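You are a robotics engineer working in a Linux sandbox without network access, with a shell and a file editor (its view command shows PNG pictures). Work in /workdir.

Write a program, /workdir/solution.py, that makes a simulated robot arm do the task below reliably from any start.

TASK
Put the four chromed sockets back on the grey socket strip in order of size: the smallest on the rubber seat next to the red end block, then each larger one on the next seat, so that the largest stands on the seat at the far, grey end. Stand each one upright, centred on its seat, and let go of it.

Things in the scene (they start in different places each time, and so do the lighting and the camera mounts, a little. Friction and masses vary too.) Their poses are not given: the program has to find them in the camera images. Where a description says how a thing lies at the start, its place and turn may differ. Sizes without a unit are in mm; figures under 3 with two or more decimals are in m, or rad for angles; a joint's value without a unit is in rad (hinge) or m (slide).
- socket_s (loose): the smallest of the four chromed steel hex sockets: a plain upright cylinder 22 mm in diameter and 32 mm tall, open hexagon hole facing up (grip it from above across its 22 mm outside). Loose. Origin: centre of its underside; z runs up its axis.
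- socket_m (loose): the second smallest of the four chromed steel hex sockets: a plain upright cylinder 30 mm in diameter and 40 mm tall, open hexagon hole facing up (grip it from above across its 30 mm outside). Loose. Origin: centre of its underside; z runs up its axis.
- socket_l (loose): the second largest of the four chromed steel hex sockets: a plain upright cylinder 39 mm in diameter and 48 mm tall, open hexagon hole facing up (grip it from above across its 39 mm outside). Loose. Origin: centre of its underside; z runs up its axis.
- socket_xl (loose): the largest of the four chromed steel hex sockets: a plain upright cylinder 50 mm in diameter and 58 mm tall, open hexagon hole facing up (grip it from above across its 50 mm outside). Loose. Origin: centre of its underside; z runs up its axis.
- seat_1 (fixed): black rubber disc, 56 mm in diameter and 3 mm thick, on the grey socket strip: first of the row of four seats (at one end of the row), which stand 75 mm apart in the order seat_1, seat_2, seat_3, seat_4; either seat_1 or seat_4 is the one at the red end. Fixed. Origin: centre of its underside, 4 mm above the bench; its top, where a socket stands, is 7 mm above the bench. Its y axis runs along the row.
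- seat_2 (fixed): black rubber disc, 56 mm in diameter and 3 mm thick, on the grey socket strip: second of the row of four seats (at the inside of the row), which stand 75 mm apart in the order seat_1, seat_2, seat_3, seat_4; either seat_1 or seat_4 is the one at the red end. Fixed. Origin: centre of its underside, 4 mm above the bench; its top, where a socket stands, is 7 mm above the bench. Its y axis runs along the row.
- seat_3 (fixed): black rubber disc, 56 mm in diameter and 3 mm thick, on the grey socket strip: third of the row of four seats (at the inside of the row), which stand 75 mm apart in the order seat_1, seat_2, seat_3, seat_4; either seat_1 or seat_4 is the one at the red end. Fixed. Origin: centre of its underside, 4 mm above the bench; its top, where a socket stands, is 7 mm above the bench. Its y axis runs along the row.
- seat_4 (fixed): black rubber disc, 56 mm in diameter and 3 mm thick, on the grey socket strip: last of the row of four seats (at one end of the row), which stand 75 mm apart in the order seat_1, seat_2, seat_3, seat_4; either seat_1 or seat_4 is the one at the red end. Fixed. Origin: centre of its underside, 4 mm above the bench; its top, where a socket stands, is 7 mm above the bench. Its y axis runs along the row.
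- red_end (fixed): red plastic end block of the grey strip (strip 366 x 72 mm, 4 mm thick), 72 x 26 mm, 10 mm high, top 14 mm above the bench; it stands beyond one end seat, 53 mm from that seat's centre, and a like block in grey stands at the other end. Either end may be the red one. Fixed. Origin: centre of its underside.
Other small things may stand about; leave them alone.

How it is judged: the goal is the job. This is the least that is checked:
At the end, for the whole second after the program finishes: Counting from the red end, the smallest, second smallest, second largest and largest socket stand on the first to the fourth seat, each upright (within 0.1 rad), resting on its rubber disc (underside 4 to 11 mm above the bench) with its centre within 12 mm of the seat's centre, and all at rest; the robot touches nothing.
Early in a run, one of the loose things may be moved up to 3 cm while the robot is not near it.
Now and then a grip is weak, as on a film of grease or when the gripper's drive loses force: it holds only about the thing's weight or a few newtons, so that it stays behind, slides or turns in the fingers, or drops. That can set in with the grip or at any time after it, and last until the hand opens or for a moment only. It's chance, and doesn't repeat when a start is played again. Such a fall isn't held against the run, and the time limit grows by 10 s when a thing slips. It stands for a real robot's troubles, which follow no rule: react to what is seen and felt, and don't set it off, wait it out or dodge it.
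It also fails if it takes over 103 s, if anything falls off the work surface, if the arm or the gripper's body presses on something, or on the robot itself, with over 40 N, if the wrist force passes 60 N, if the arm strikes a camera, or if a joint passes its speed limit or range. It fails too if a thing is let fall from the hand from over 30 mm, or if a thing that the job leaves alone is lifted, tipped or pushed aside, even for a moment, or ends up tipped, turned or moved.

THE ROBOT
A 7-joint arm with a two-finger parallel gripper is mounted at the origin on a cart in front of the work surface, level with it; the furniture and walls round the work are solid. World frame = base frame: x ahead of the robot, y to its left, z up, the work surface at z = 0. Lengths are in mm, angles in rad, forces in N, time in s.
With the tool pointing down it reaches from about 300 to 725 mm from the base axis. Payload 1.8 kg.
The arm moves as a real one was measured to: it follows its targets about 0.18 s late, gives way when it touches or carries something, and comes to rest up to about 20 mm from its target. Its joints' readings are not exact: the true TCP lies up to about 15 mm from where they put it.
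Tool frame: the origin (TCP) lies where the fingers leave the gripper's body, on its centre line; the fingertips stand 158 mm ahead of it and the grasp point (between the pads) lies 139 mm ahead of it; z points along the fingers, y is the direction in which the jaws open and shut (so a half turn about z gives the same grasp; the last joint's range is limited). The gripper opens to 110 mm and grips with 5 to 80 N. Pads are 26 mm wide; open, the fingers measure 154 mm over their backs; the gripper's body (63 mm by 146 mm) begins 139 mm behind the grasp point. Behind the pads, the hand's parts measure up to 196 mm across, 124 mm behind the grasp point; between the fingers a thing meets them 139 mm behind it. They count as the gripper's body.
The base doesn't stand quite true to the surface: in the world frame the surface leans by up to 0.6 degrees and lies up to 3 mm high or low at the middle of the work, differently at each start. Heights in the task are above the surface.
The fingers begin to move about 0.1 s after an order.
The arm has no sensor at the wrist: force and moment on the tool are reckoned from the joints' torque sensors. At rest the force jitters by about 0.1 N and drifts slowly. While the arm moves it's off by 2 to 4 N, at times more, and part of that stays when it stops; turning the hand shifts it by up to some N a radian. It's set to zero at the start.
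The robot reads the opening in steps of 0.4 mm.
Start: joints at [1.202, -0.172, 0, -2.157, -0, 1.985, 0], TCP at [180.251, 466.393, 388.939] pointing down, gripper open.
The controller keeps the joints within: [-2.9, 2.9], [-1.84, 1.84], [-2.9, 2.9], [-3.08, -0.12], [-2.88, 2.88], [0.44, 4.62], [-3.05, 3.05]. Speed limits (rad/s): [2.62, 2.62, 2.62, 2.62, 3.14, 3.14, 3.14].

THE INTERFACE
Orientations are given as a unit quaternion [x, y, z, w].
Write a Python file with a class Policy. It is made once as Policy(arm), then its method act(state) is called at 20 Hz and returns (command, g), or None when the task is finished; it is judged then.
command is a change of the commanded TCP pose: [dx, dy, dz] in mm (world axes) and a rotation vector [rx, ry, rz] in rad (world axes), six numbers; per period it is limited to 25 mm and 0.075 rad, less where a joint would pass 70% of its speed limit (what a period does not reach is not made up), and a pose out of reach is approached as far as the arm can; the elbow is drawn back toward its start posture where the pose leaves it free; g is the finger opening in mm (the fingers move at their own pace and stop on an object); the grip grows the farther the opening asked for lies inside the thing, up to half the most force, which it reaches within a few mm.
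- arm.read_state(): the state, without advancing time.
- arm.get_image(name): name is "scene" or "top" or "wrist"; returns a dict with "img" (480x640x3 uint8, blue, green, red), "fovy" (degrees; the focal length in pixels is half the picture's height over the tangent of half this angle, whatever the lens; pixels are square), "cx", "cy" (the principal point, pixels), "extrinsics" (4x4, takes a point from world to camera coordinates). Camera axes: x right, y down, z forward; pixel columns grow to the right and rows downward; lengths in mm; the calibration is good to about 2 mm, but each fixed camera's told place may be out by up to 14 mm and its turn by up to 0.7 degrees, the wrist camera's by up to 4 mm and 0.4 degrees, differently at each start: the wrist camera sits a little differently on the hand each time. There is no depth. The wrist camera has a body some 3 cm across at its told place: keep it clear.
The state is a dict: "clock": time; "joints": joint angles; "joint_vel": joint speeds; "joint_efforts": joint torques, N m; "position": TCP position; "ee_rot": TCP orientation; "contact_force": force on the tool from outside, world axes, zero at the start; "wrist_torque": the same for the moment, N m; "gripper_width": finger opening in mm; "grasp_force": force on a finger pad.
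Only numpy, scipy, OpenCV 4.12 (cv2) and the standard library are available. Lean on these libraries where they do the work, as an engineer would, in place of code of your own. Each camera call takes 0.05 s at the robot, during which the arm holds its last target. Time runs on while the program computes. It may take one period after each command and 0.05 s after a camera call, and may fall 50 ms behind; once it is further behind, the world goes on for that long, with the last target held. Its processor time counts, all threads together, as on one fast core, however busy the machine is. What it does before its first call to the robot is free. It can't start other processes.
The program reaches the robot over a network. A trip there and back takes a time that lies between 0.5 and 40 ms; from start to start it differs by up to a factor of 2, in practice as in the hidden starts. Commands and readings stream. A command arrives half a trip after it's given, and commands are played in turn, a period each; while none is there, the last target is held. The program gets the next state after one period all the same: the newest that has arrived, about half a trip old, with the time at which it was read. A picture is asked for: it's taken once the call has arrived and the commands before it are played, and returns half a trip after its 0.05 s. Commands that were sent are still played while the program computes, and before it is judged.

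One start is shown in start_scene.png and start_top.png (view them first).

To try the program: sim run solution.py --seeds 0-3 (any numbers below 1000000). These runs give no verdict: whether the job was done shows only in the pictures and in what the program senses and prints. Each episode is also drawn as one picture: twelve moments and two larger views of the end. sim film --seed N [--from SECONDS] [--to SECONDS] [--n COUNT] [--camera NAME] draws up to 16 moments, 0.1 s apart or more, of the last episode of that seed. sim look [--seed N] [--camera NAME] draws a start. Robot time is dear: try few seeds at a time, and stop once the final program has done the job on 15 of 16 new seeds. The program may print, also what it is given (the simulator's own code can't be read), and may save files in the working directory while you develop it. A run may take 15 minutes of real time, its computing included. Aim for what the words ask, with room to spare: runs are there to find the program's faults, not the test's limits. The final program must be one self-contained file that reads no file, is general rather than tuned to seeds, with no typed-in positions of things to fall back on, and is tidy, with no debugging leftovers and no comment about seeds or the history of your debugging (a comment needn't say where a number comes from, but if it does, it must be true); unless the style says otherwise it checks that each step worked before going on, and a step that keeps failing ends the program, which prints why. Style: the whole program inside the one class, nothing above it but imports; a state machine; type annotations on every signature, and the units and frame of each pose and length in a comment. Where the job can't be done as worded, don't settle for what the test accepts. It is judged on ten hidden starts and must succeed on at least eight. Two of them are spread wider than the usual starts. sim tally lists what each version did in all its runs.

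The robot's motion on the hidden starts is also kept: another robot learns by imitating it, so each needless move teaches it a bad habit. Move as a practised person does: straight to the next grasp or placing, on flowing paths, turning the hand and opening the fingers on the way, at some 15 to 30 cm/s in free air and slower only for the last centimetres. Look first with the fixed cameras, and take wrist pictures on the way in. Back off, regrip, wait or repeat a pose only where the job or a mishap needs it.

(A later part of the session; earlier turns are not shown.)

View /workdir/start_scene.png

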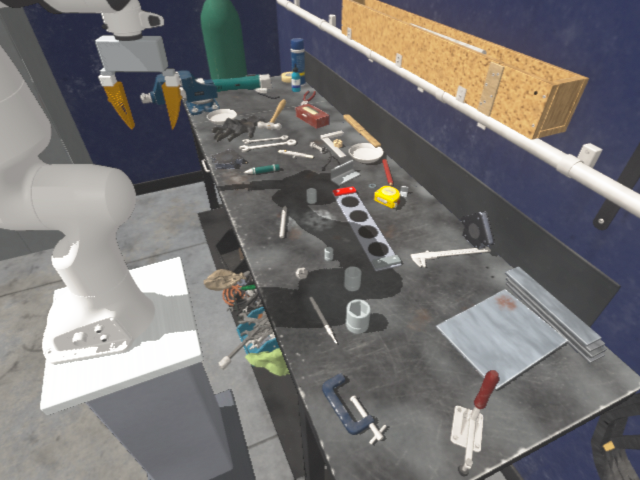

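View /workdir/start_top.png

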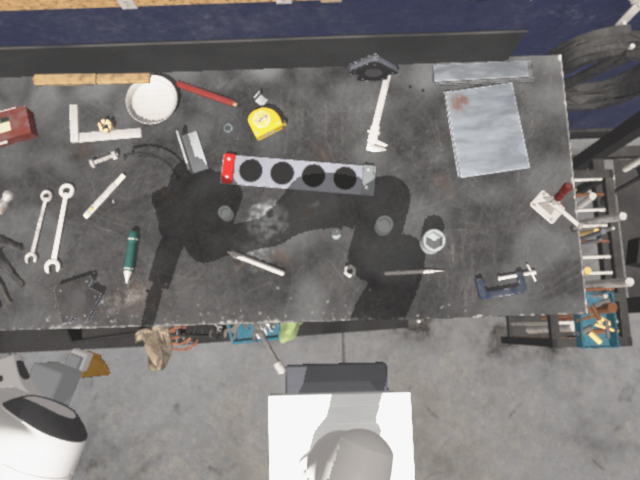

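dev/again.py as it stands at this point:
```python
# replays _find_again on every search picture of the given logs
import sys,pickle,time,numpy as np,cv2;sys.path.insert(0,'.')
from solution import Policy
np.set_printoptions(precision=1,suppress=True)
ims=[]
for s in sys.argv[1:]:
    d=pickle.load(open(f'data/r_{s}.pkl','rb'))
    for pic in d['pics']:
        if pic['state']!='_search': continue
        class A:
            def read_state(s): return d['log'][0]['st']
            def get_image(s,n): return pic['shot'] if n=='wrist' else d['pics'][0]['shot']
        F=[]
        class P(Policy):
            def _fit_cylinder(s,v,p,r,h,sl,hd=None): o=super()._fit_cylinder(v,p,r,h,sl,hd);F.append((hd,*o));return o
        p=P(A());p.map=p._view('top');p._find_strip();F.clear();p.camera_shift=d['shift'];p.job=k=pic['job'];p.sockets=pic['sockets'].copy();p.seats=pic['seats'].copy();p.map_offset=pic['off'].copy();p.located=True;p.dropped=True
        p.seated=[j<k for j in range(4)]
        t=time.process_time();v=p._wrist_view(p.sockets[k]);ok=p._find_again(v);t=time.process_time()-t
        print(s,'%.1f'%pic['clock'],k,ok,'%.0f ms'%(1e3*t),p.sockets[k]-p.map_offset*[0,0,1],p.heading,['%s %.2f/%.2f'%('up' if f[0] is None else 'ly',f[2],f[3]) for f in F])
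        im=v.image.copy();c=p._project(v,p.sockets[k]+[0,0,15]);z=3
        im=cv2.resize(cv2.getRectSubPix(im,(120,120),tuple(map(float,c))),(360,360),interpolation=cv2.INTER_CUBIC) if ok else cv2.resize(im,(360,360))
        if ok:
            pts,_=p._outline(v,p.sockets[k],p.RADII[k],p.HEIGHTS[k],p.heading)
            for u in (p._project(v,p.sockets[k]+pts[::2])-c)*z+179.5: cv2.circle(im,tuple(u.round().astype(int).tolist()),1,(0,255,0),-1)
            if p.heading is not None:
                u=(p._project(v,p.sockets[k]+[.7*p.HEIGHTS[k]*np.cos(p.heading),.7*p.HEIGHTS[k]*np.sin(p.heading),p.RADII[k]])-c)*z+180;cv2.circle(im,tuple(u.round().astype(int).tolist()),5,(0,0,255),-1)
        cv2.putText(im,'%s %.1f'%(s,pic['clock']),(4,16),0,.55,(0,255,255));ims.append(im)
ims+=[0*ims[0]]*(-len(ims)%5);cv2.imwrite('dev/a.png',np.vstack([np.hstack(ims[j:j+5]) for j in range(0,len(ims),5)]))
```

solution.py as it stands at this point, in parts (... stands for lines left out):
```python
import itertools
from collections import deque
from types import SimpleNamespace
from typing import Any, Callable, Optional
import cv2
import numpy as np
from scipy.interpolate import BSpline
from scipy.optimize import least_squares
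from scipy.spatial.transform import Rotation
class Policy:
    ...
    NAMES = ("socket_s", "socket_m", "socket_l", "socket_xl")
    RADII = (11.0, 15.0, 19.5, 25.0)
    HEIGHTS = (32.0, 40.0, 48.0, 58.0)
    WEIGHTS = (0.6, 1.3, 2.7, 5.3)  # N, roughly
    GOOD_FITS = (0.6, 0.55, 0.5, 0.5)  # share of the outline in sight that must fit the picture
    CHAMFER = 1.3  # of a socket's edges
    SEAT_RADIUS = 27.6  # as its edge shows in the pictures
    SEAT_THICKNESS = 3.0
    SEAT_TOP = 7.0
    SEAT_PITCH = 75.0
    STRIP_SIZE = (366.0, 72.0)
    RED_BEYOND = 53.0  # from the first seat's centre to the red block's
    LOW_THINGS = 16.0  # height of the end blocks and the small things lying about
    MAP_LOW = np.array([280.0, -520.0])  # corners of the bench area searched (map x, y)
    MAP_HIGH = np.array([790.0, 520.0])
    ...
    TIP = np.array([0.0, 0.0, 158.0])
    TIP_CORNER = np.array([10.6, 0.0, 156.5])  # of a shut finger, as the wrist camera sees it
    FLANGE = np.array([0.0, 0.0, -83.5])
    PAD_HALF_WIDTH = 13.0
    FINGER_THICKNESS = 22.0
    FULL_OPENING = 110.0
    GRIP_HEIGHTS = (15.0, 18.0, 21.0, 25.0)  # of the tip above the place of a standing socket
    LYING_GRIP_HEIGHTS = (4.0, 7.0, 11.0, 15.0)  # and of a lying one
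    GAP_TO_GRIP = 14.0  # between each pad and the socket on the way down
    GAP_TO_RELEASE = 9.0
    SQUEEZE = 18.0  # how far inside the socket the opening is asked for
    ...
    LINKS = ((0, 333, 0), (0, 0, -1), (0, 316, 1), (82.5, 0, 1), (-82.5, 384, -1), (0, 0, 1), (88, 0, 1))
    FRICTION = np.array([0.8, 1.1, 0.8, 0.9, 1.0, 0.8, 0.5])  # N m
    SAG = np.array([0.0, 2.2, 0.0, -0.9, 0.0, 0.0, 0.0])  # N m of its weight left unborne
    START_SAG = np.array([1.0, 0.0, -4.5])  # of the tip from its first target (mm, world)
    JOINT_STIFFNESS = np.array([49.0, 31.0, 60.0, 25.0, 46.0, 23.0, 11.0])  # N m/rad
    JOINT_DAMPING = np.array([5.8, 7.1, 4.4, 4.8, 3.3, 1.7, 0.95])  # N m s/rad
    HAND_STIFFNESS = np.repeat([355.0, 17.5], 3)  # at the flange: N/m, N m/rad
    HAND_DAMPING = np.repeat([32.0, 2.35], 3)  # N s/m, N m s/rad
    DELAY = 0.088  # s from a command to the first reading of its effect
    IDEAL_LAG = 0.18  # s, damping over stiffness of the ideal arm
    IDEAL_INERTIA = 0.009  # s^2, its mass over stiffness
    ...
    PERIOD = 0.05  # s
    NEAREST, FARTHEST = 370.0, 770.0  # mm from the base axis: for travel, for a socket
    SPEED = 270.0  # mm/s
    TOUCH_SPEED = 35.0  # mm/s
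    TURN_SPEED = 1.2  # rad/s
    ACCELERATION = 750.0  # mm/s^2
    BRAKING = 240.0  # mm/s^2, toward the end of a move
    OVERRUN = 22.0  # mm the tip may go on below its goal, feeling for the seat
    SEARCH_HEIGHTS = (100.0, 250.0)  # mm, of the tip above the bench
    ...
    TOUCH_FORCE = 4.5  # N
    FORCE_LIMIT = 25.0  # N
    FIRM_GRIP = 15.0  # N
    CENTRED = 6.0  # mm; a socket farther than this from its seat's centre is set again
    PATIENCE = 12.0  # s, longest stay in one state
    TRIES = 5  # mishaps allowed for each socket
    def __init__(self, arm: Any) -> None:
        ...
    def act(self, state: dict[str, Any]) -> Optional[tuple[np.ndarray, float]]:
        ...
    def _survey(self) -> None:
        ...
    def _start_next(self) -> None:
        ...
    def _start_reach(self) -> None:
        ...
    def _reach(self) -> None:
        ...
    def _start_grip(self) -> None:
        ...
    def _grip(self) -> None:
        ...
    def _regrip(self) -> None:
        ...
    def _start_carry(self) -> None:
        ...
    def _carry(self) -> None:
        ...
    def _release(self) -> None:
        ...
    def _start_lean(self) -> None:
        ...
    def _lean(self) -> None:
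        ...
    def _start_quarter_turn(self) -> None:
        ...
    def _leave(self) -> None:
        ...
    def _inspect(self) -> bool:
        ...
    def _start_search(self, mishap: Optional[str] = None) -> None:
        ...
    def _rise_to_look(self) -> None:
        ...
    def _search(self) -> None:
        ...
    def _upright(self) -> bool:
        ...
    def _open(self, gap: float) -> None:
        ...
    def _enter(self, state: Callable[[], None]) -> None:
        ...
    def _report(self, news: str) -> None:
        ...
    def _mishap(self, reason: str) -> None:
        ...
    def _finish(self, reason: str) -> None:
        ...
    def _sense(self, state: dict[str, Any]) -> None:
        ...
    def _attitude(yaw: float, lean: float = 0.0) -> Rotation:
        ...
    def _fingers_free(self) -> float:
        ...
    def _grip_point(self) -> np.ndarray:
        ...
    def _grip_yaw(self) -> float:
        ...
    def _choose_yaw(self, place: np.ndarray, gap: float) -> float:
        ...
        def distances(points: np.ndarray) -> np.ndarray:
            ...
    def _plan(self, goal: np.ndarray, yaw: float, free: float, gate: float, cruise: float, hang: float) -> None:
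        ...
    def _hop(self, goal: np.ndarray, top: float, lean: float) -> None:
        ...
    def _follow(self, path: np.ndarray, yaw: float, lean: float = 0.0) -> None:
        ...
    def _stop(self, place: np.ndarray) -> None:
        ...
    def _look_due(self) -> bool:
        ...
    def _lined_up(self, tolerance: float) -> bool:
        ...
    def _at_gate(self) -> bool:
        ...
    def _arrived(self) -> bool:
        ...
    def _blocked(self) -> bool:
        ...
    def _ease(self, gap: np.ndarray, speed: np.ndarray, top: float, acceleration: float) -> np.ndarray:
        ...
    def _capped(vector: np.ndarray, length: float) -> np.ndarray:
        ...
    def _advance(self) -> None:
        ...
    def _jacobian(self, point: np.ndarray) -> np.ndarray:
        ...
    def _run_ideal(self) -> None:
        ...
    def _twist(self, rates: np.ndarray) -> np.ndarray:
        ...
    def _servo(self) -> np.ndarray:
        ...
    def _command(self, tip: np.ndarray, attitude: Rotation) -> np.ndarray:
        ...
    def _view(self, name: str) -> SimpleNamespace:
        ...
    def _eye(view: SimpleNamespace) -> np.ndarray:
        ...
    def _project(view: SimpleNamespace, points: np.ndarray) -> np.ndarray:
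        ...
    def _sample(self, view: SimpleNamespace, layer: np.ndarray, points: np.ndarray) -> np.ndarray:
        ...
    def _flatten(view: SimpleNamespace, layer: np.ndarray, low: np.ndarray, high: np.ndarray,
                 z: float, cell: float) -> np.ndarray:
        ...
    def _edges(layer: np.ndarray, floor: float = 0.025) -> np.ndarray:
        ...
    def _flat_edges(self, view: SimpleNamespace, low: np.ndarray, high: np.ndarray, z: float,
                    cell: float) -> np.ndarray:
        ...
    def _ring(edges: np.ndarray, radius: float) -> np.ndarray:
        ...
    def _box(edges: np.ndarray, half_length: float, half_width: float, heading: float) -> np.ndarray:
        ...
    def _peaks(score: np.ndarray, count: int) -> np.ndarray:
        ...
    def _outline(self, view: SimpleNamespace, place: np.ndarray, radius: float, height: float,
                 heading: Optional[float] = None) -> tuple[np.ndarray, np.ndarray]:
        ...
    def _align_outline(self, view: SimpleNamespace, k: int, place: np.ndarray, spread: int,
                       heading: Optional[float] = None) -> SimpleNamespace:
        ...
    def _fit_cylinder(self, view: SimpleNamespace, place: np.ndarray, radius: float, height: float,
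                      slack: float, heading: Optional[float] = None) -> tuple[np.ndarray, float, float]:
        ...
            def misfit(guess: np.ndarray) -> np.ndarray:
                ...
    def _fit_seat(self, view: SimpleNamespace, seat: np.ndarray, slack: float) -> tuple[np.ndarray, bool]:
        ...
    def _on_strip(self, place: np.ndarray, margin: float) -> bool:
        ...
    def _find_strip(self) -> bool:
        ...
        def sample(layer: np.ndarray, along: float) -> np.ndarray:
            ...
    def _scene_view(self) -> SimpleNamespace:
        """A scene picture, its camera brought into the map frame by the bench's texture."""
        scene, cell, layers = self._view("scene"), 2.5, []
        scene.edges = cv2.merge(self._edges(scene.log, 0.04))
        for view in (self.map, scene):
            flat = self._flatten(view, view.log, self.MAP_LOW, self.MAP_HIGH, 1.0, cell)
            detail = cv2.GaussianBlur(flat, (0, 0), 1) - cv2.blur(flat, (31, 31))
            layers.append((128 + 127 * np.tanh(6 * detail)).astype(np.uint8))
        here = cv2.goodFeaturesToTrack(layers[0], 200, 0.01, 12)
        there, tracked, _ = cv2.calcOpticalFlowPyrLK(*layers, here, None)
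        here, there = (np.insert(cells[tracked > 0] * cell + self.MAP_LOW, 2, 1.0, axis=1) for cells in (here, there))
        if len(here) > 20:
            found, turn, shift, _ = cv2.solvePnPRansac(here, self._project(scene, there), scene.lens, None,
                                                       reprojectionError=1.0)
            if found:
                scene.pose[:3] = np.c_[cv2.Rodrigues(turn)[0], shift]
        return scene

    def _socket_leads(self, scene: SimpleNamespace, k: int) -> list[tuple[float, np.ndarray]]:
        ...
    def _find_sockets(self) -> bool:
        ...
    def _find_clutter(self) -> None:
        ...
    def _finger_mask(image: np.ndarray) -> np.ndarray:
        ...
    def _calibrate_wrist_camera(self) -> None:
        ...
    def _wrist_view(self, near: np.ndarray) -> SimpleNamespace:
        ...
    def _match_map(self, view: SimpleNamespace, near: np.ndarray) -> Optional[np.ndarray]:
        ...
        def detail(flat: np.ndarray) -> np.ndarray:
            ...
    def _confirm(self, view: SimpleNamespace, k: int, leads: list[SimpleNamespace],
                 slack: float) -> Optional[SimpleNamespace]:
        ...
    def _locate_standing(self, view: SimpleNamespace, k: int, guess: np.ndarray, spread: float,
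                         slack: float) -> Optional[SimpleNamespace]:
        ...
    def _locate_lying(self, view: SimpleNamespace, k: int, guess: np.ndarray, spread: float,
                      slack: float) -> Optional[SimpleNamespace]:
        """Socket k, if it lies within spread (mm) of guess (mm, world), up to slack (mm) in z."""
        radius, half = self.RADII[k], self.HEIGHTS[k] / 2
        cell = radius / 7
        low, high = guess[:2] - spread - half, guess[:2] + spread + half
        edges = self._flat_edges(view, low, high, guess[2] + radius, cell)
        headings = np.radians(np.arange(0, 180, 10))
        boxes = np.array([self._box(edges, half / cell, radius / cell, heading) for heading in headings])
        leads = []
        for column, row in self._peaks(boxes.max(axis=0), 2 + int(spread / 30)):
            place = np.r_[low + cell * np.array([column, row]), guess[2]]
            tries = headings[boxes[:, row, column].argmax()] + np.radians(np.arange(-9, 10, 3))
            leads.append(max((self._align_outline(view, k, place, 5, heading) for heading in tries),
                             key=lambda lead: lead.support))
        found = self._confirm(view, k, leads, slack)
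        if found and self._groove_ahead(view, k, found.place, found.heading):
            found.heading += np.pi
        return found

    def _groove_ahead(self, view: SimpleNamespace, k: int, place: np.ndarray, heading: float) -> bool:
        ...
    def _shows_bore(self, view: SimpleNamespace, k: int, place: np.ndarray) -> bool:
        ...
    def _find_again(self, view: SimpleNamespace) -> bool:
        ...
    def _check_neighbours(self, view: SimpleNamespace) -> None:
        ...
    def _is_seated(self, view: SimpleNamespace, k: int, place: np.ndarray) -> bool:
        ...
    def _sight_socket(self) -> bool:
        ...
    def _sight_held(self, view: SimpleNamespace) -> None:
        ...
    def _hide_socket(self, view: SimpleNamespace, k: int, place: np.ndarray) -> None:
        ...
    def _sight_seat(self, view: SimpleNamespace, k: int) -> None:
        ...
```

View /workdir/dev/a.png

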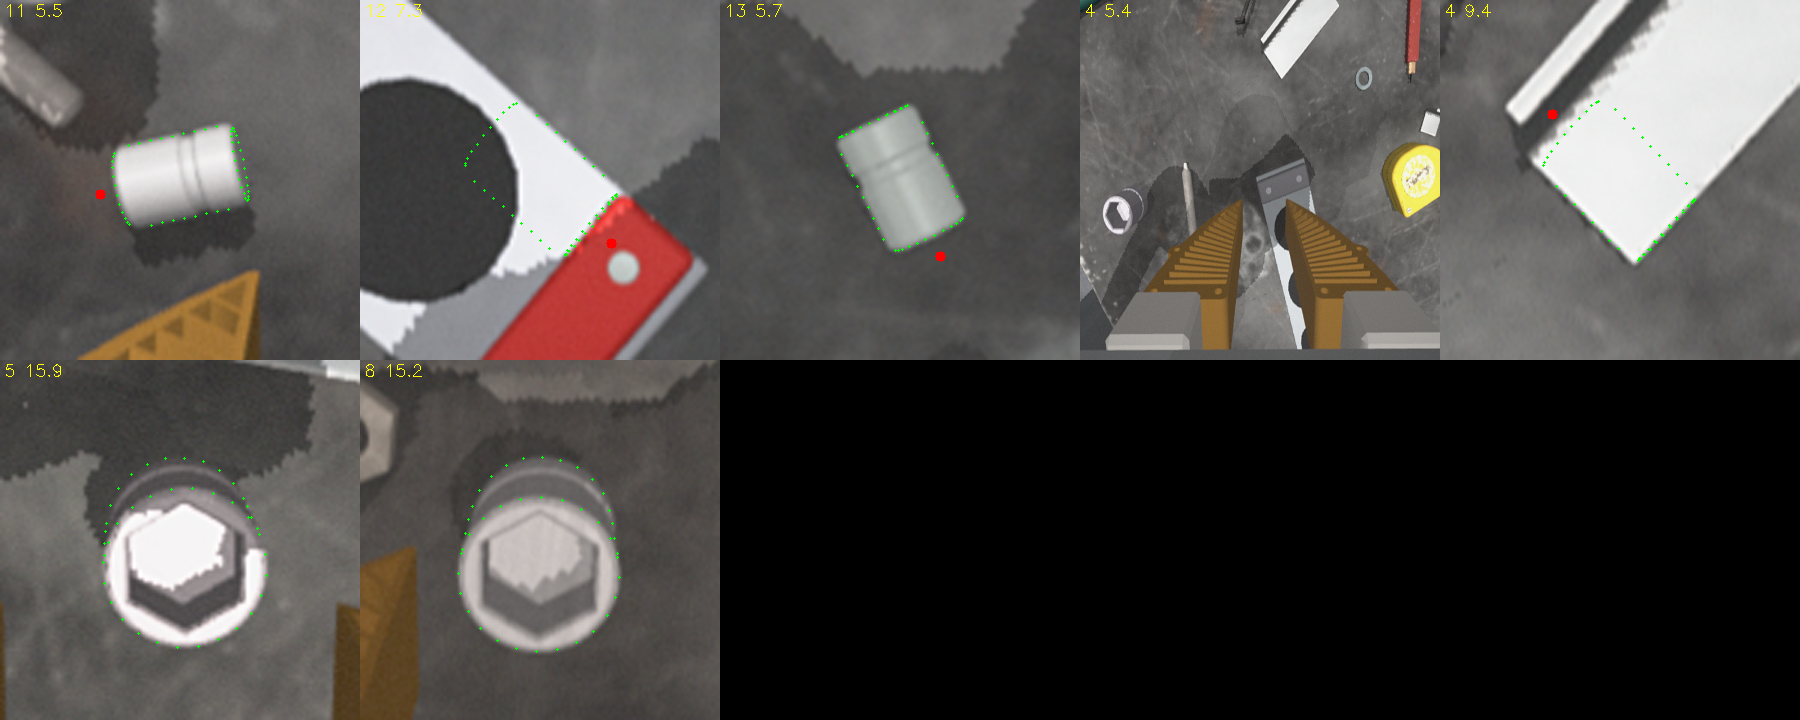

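```bash
cd /workdir && export OMP_NUM_THREADS=1; cat > dev/ed.py <<'E'
class Ed:
    def __init__(s,f='solution.py'): s.f=f;s.s=open(f).read()
    def __call__(s,a,b):
        assert s.s.count(a)==1,(s.s.count(a),a)
        s.s=s.s.replace(a,b);open(s.f,'w').write(s.s)
E
python - <<'E'
import sys;sys.path.insert(0,'dev')
from ed import Ed
r=Ed()
r('''            leads.append(max((self._align_outline(view, k, place, 5, heading) for heading in tries),
                             key=lambda lead: lead.support))
''','''            lead = max((self._align_outline(view, k, place, 5, turn) for turn in tries), key=lambda one: one.support)
            before = self._align_outline(self.map, k, lead.place - self.map_offset, 4, lead.heading)
            print(lead.place.round(),'%.2f %.2f %.2f'%(boxes[:,row,column].max(),lead.support,before.support))
            lead.support -= 0.7 * max(before.support, 0)  # what the map shows too has not just fallen there
            leads.append(lead)
''')
r('''        scene.edges = cv2.merge(self._edges(scene.log, 0.04))
        for view in (self.map, scene):
''','''        for view in (self.map, scene):
            view.edges = cv2.merge(self._edges(view.log, 0.04))
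''')
r=Ed('dev/again.py');r("p._find_strip();","p._find_strip();p._scene_view();")
E
python dev/again.py 11 12 13 4 5 8
```

```text
[481.  88.   1.] 0.52 0.47 -0.02
[669. 147.   1.] 0.28 0.04 0.09
[426. -31.   1.] 0.26 0.19 0.24
[661. 196.   1.] 0.26 0.00 0.02
[642. 184.   1.] 0.25 0.03 0.09
[653.  91.   1.] 0.25 0.12 0.17
[650. 189.   1.] 0.25 0.00 0.04
  0.0 s  socket_s lies on its side
11 5.5 0 True 173 ms [480.6  86.9  -0.9] 2.495820830351891 ['up 0.49/1.00', 'up 0.51/1.00', 'ly 0.77/1.00']
[ 646. -326.   11.] 0.27 0.23 0.20
[ 620. -136.   11.] 0.27 0.21 0.16
[ 414. -193.   11.] 0.26 0.20 0.07
[ 491. -165.   11.] 0.26 0.27 0.01
[ 582. -146.   11.] 0.24 0.27 0.18
[ 601. -121.   11.] 0.24 0.31 0.30
[ 553. -127.   11.] 0.24 0.20 0.26
  0.0 s  socket_s lies on its side
12 7.3 0 True 171 ms [ 490.3 -164.6   -0.3] 2.199114857512855 ['up 0.48/1.00', 'up 0.53/1.00', 'ly 0.51/0.70']
[550. 254.   6.] 0.54 0.70 0.09
[651.  87.   6.] 0.30 0.24 0.20
[691.  80.   6.] 0.28 0.21 0.18
[694. 302.   6.] 0.28 0.38 0.37
[674.  82.   6.] 0.27 0.20 0.15
[690.  80.   6.] 0.27 0.22 0.18
[663.  85.   6.] 0.26 0.17 0.18
  0.0 s  socket_s lies on its side
13 5.7 0 True 166 ms [550.4 253.7   0. ] 4.485496177625427 ['up 0.55/1.00', 'up 0.42/1.00', 'ly 0.95/1.00']
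[694. 302.   8.] 0.34 0.38 0.39
[621. 194.   8.] 0.30 0.25 0.33
[669. 182.   8.] 0.30 0.27 0.27
[725. 353.   8.] 0.26 0.07 0.08
[646. 215.   8.] 0.24 0.21 0.10
[707. 277.   8.] 0.24 0.17 0.18
[657. 214.   8.] 0.23 0.15 0.10
  0.0 s  socket_s lies on its side
4 5.4 0 True 170 ms [646.3 214.9  -0.2] 2.9670597283903604 ['up 0.57/1.00', 'up 0.30/1.00', 'ly 0.69/1.00']
[693. 301.   6.] 0.34 0.45 0.40
[621. 193.   6.] 0.31 0.26 0.34
[670. 181.   6.] 0.31 0.25 0.27
[716. 355.   6.] 0.28 0.05 0.00
[706. 278.   6.] 0.25 0.15 0.19
[504. 247.   6.] 0.24 0.22 0.16
[569. 212.   6.] 0.24 0.17 0.07
  0.0 s  socket_s lies on its side
4 9.4 0 True 171 ms [693.3 301.6   0.3] 1.8675022996339325 ['up 0.47/1.00', 'up 0.48/1.00', 'ly 0.66/1.00']
[ 508. -202.    5.] 0.26 0.12 0.11
[ 692. -358.    5.] 0.26 0.13 0.00
[ 571. -261.    5.] 0.25 0.19 0.16
[ 653. -339.    5.] 0.23 0.18 0.25
[ 567. -309.    5.] 0.23 0.13 0.07
[ 665. -448.    5.] 0.21 0.16 0.21
[ 750. -447.    5.] 0.20 0.22 0.23
5 15.9 2 True 102 ms [ 591.4 -395.5   -1.1] None ['up 0.77/1.00', 'ly 0.42/1.00']
[614.  95.   6.] 0.38 0.07 0.24
[438. -23.   6.] 0.26 0.21 0.12
[612. -30.   6.] 0.25 0.22 0.20
[614.  19.   6.] 0.25 0.17 0.30
[549. -66.   6.] 0.24 0.16 0.05
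[308.  92.   6.] 0.24 0.14 -0.00
[598. 121.   6.] 0.24 0.01 0.01
8 15.2 2 True 108 ms [435.9 -22.5  -0.4] None ['up 0.89/1.00', 'ly 0.35/1.00', 'ly 0.53/1.00']
```

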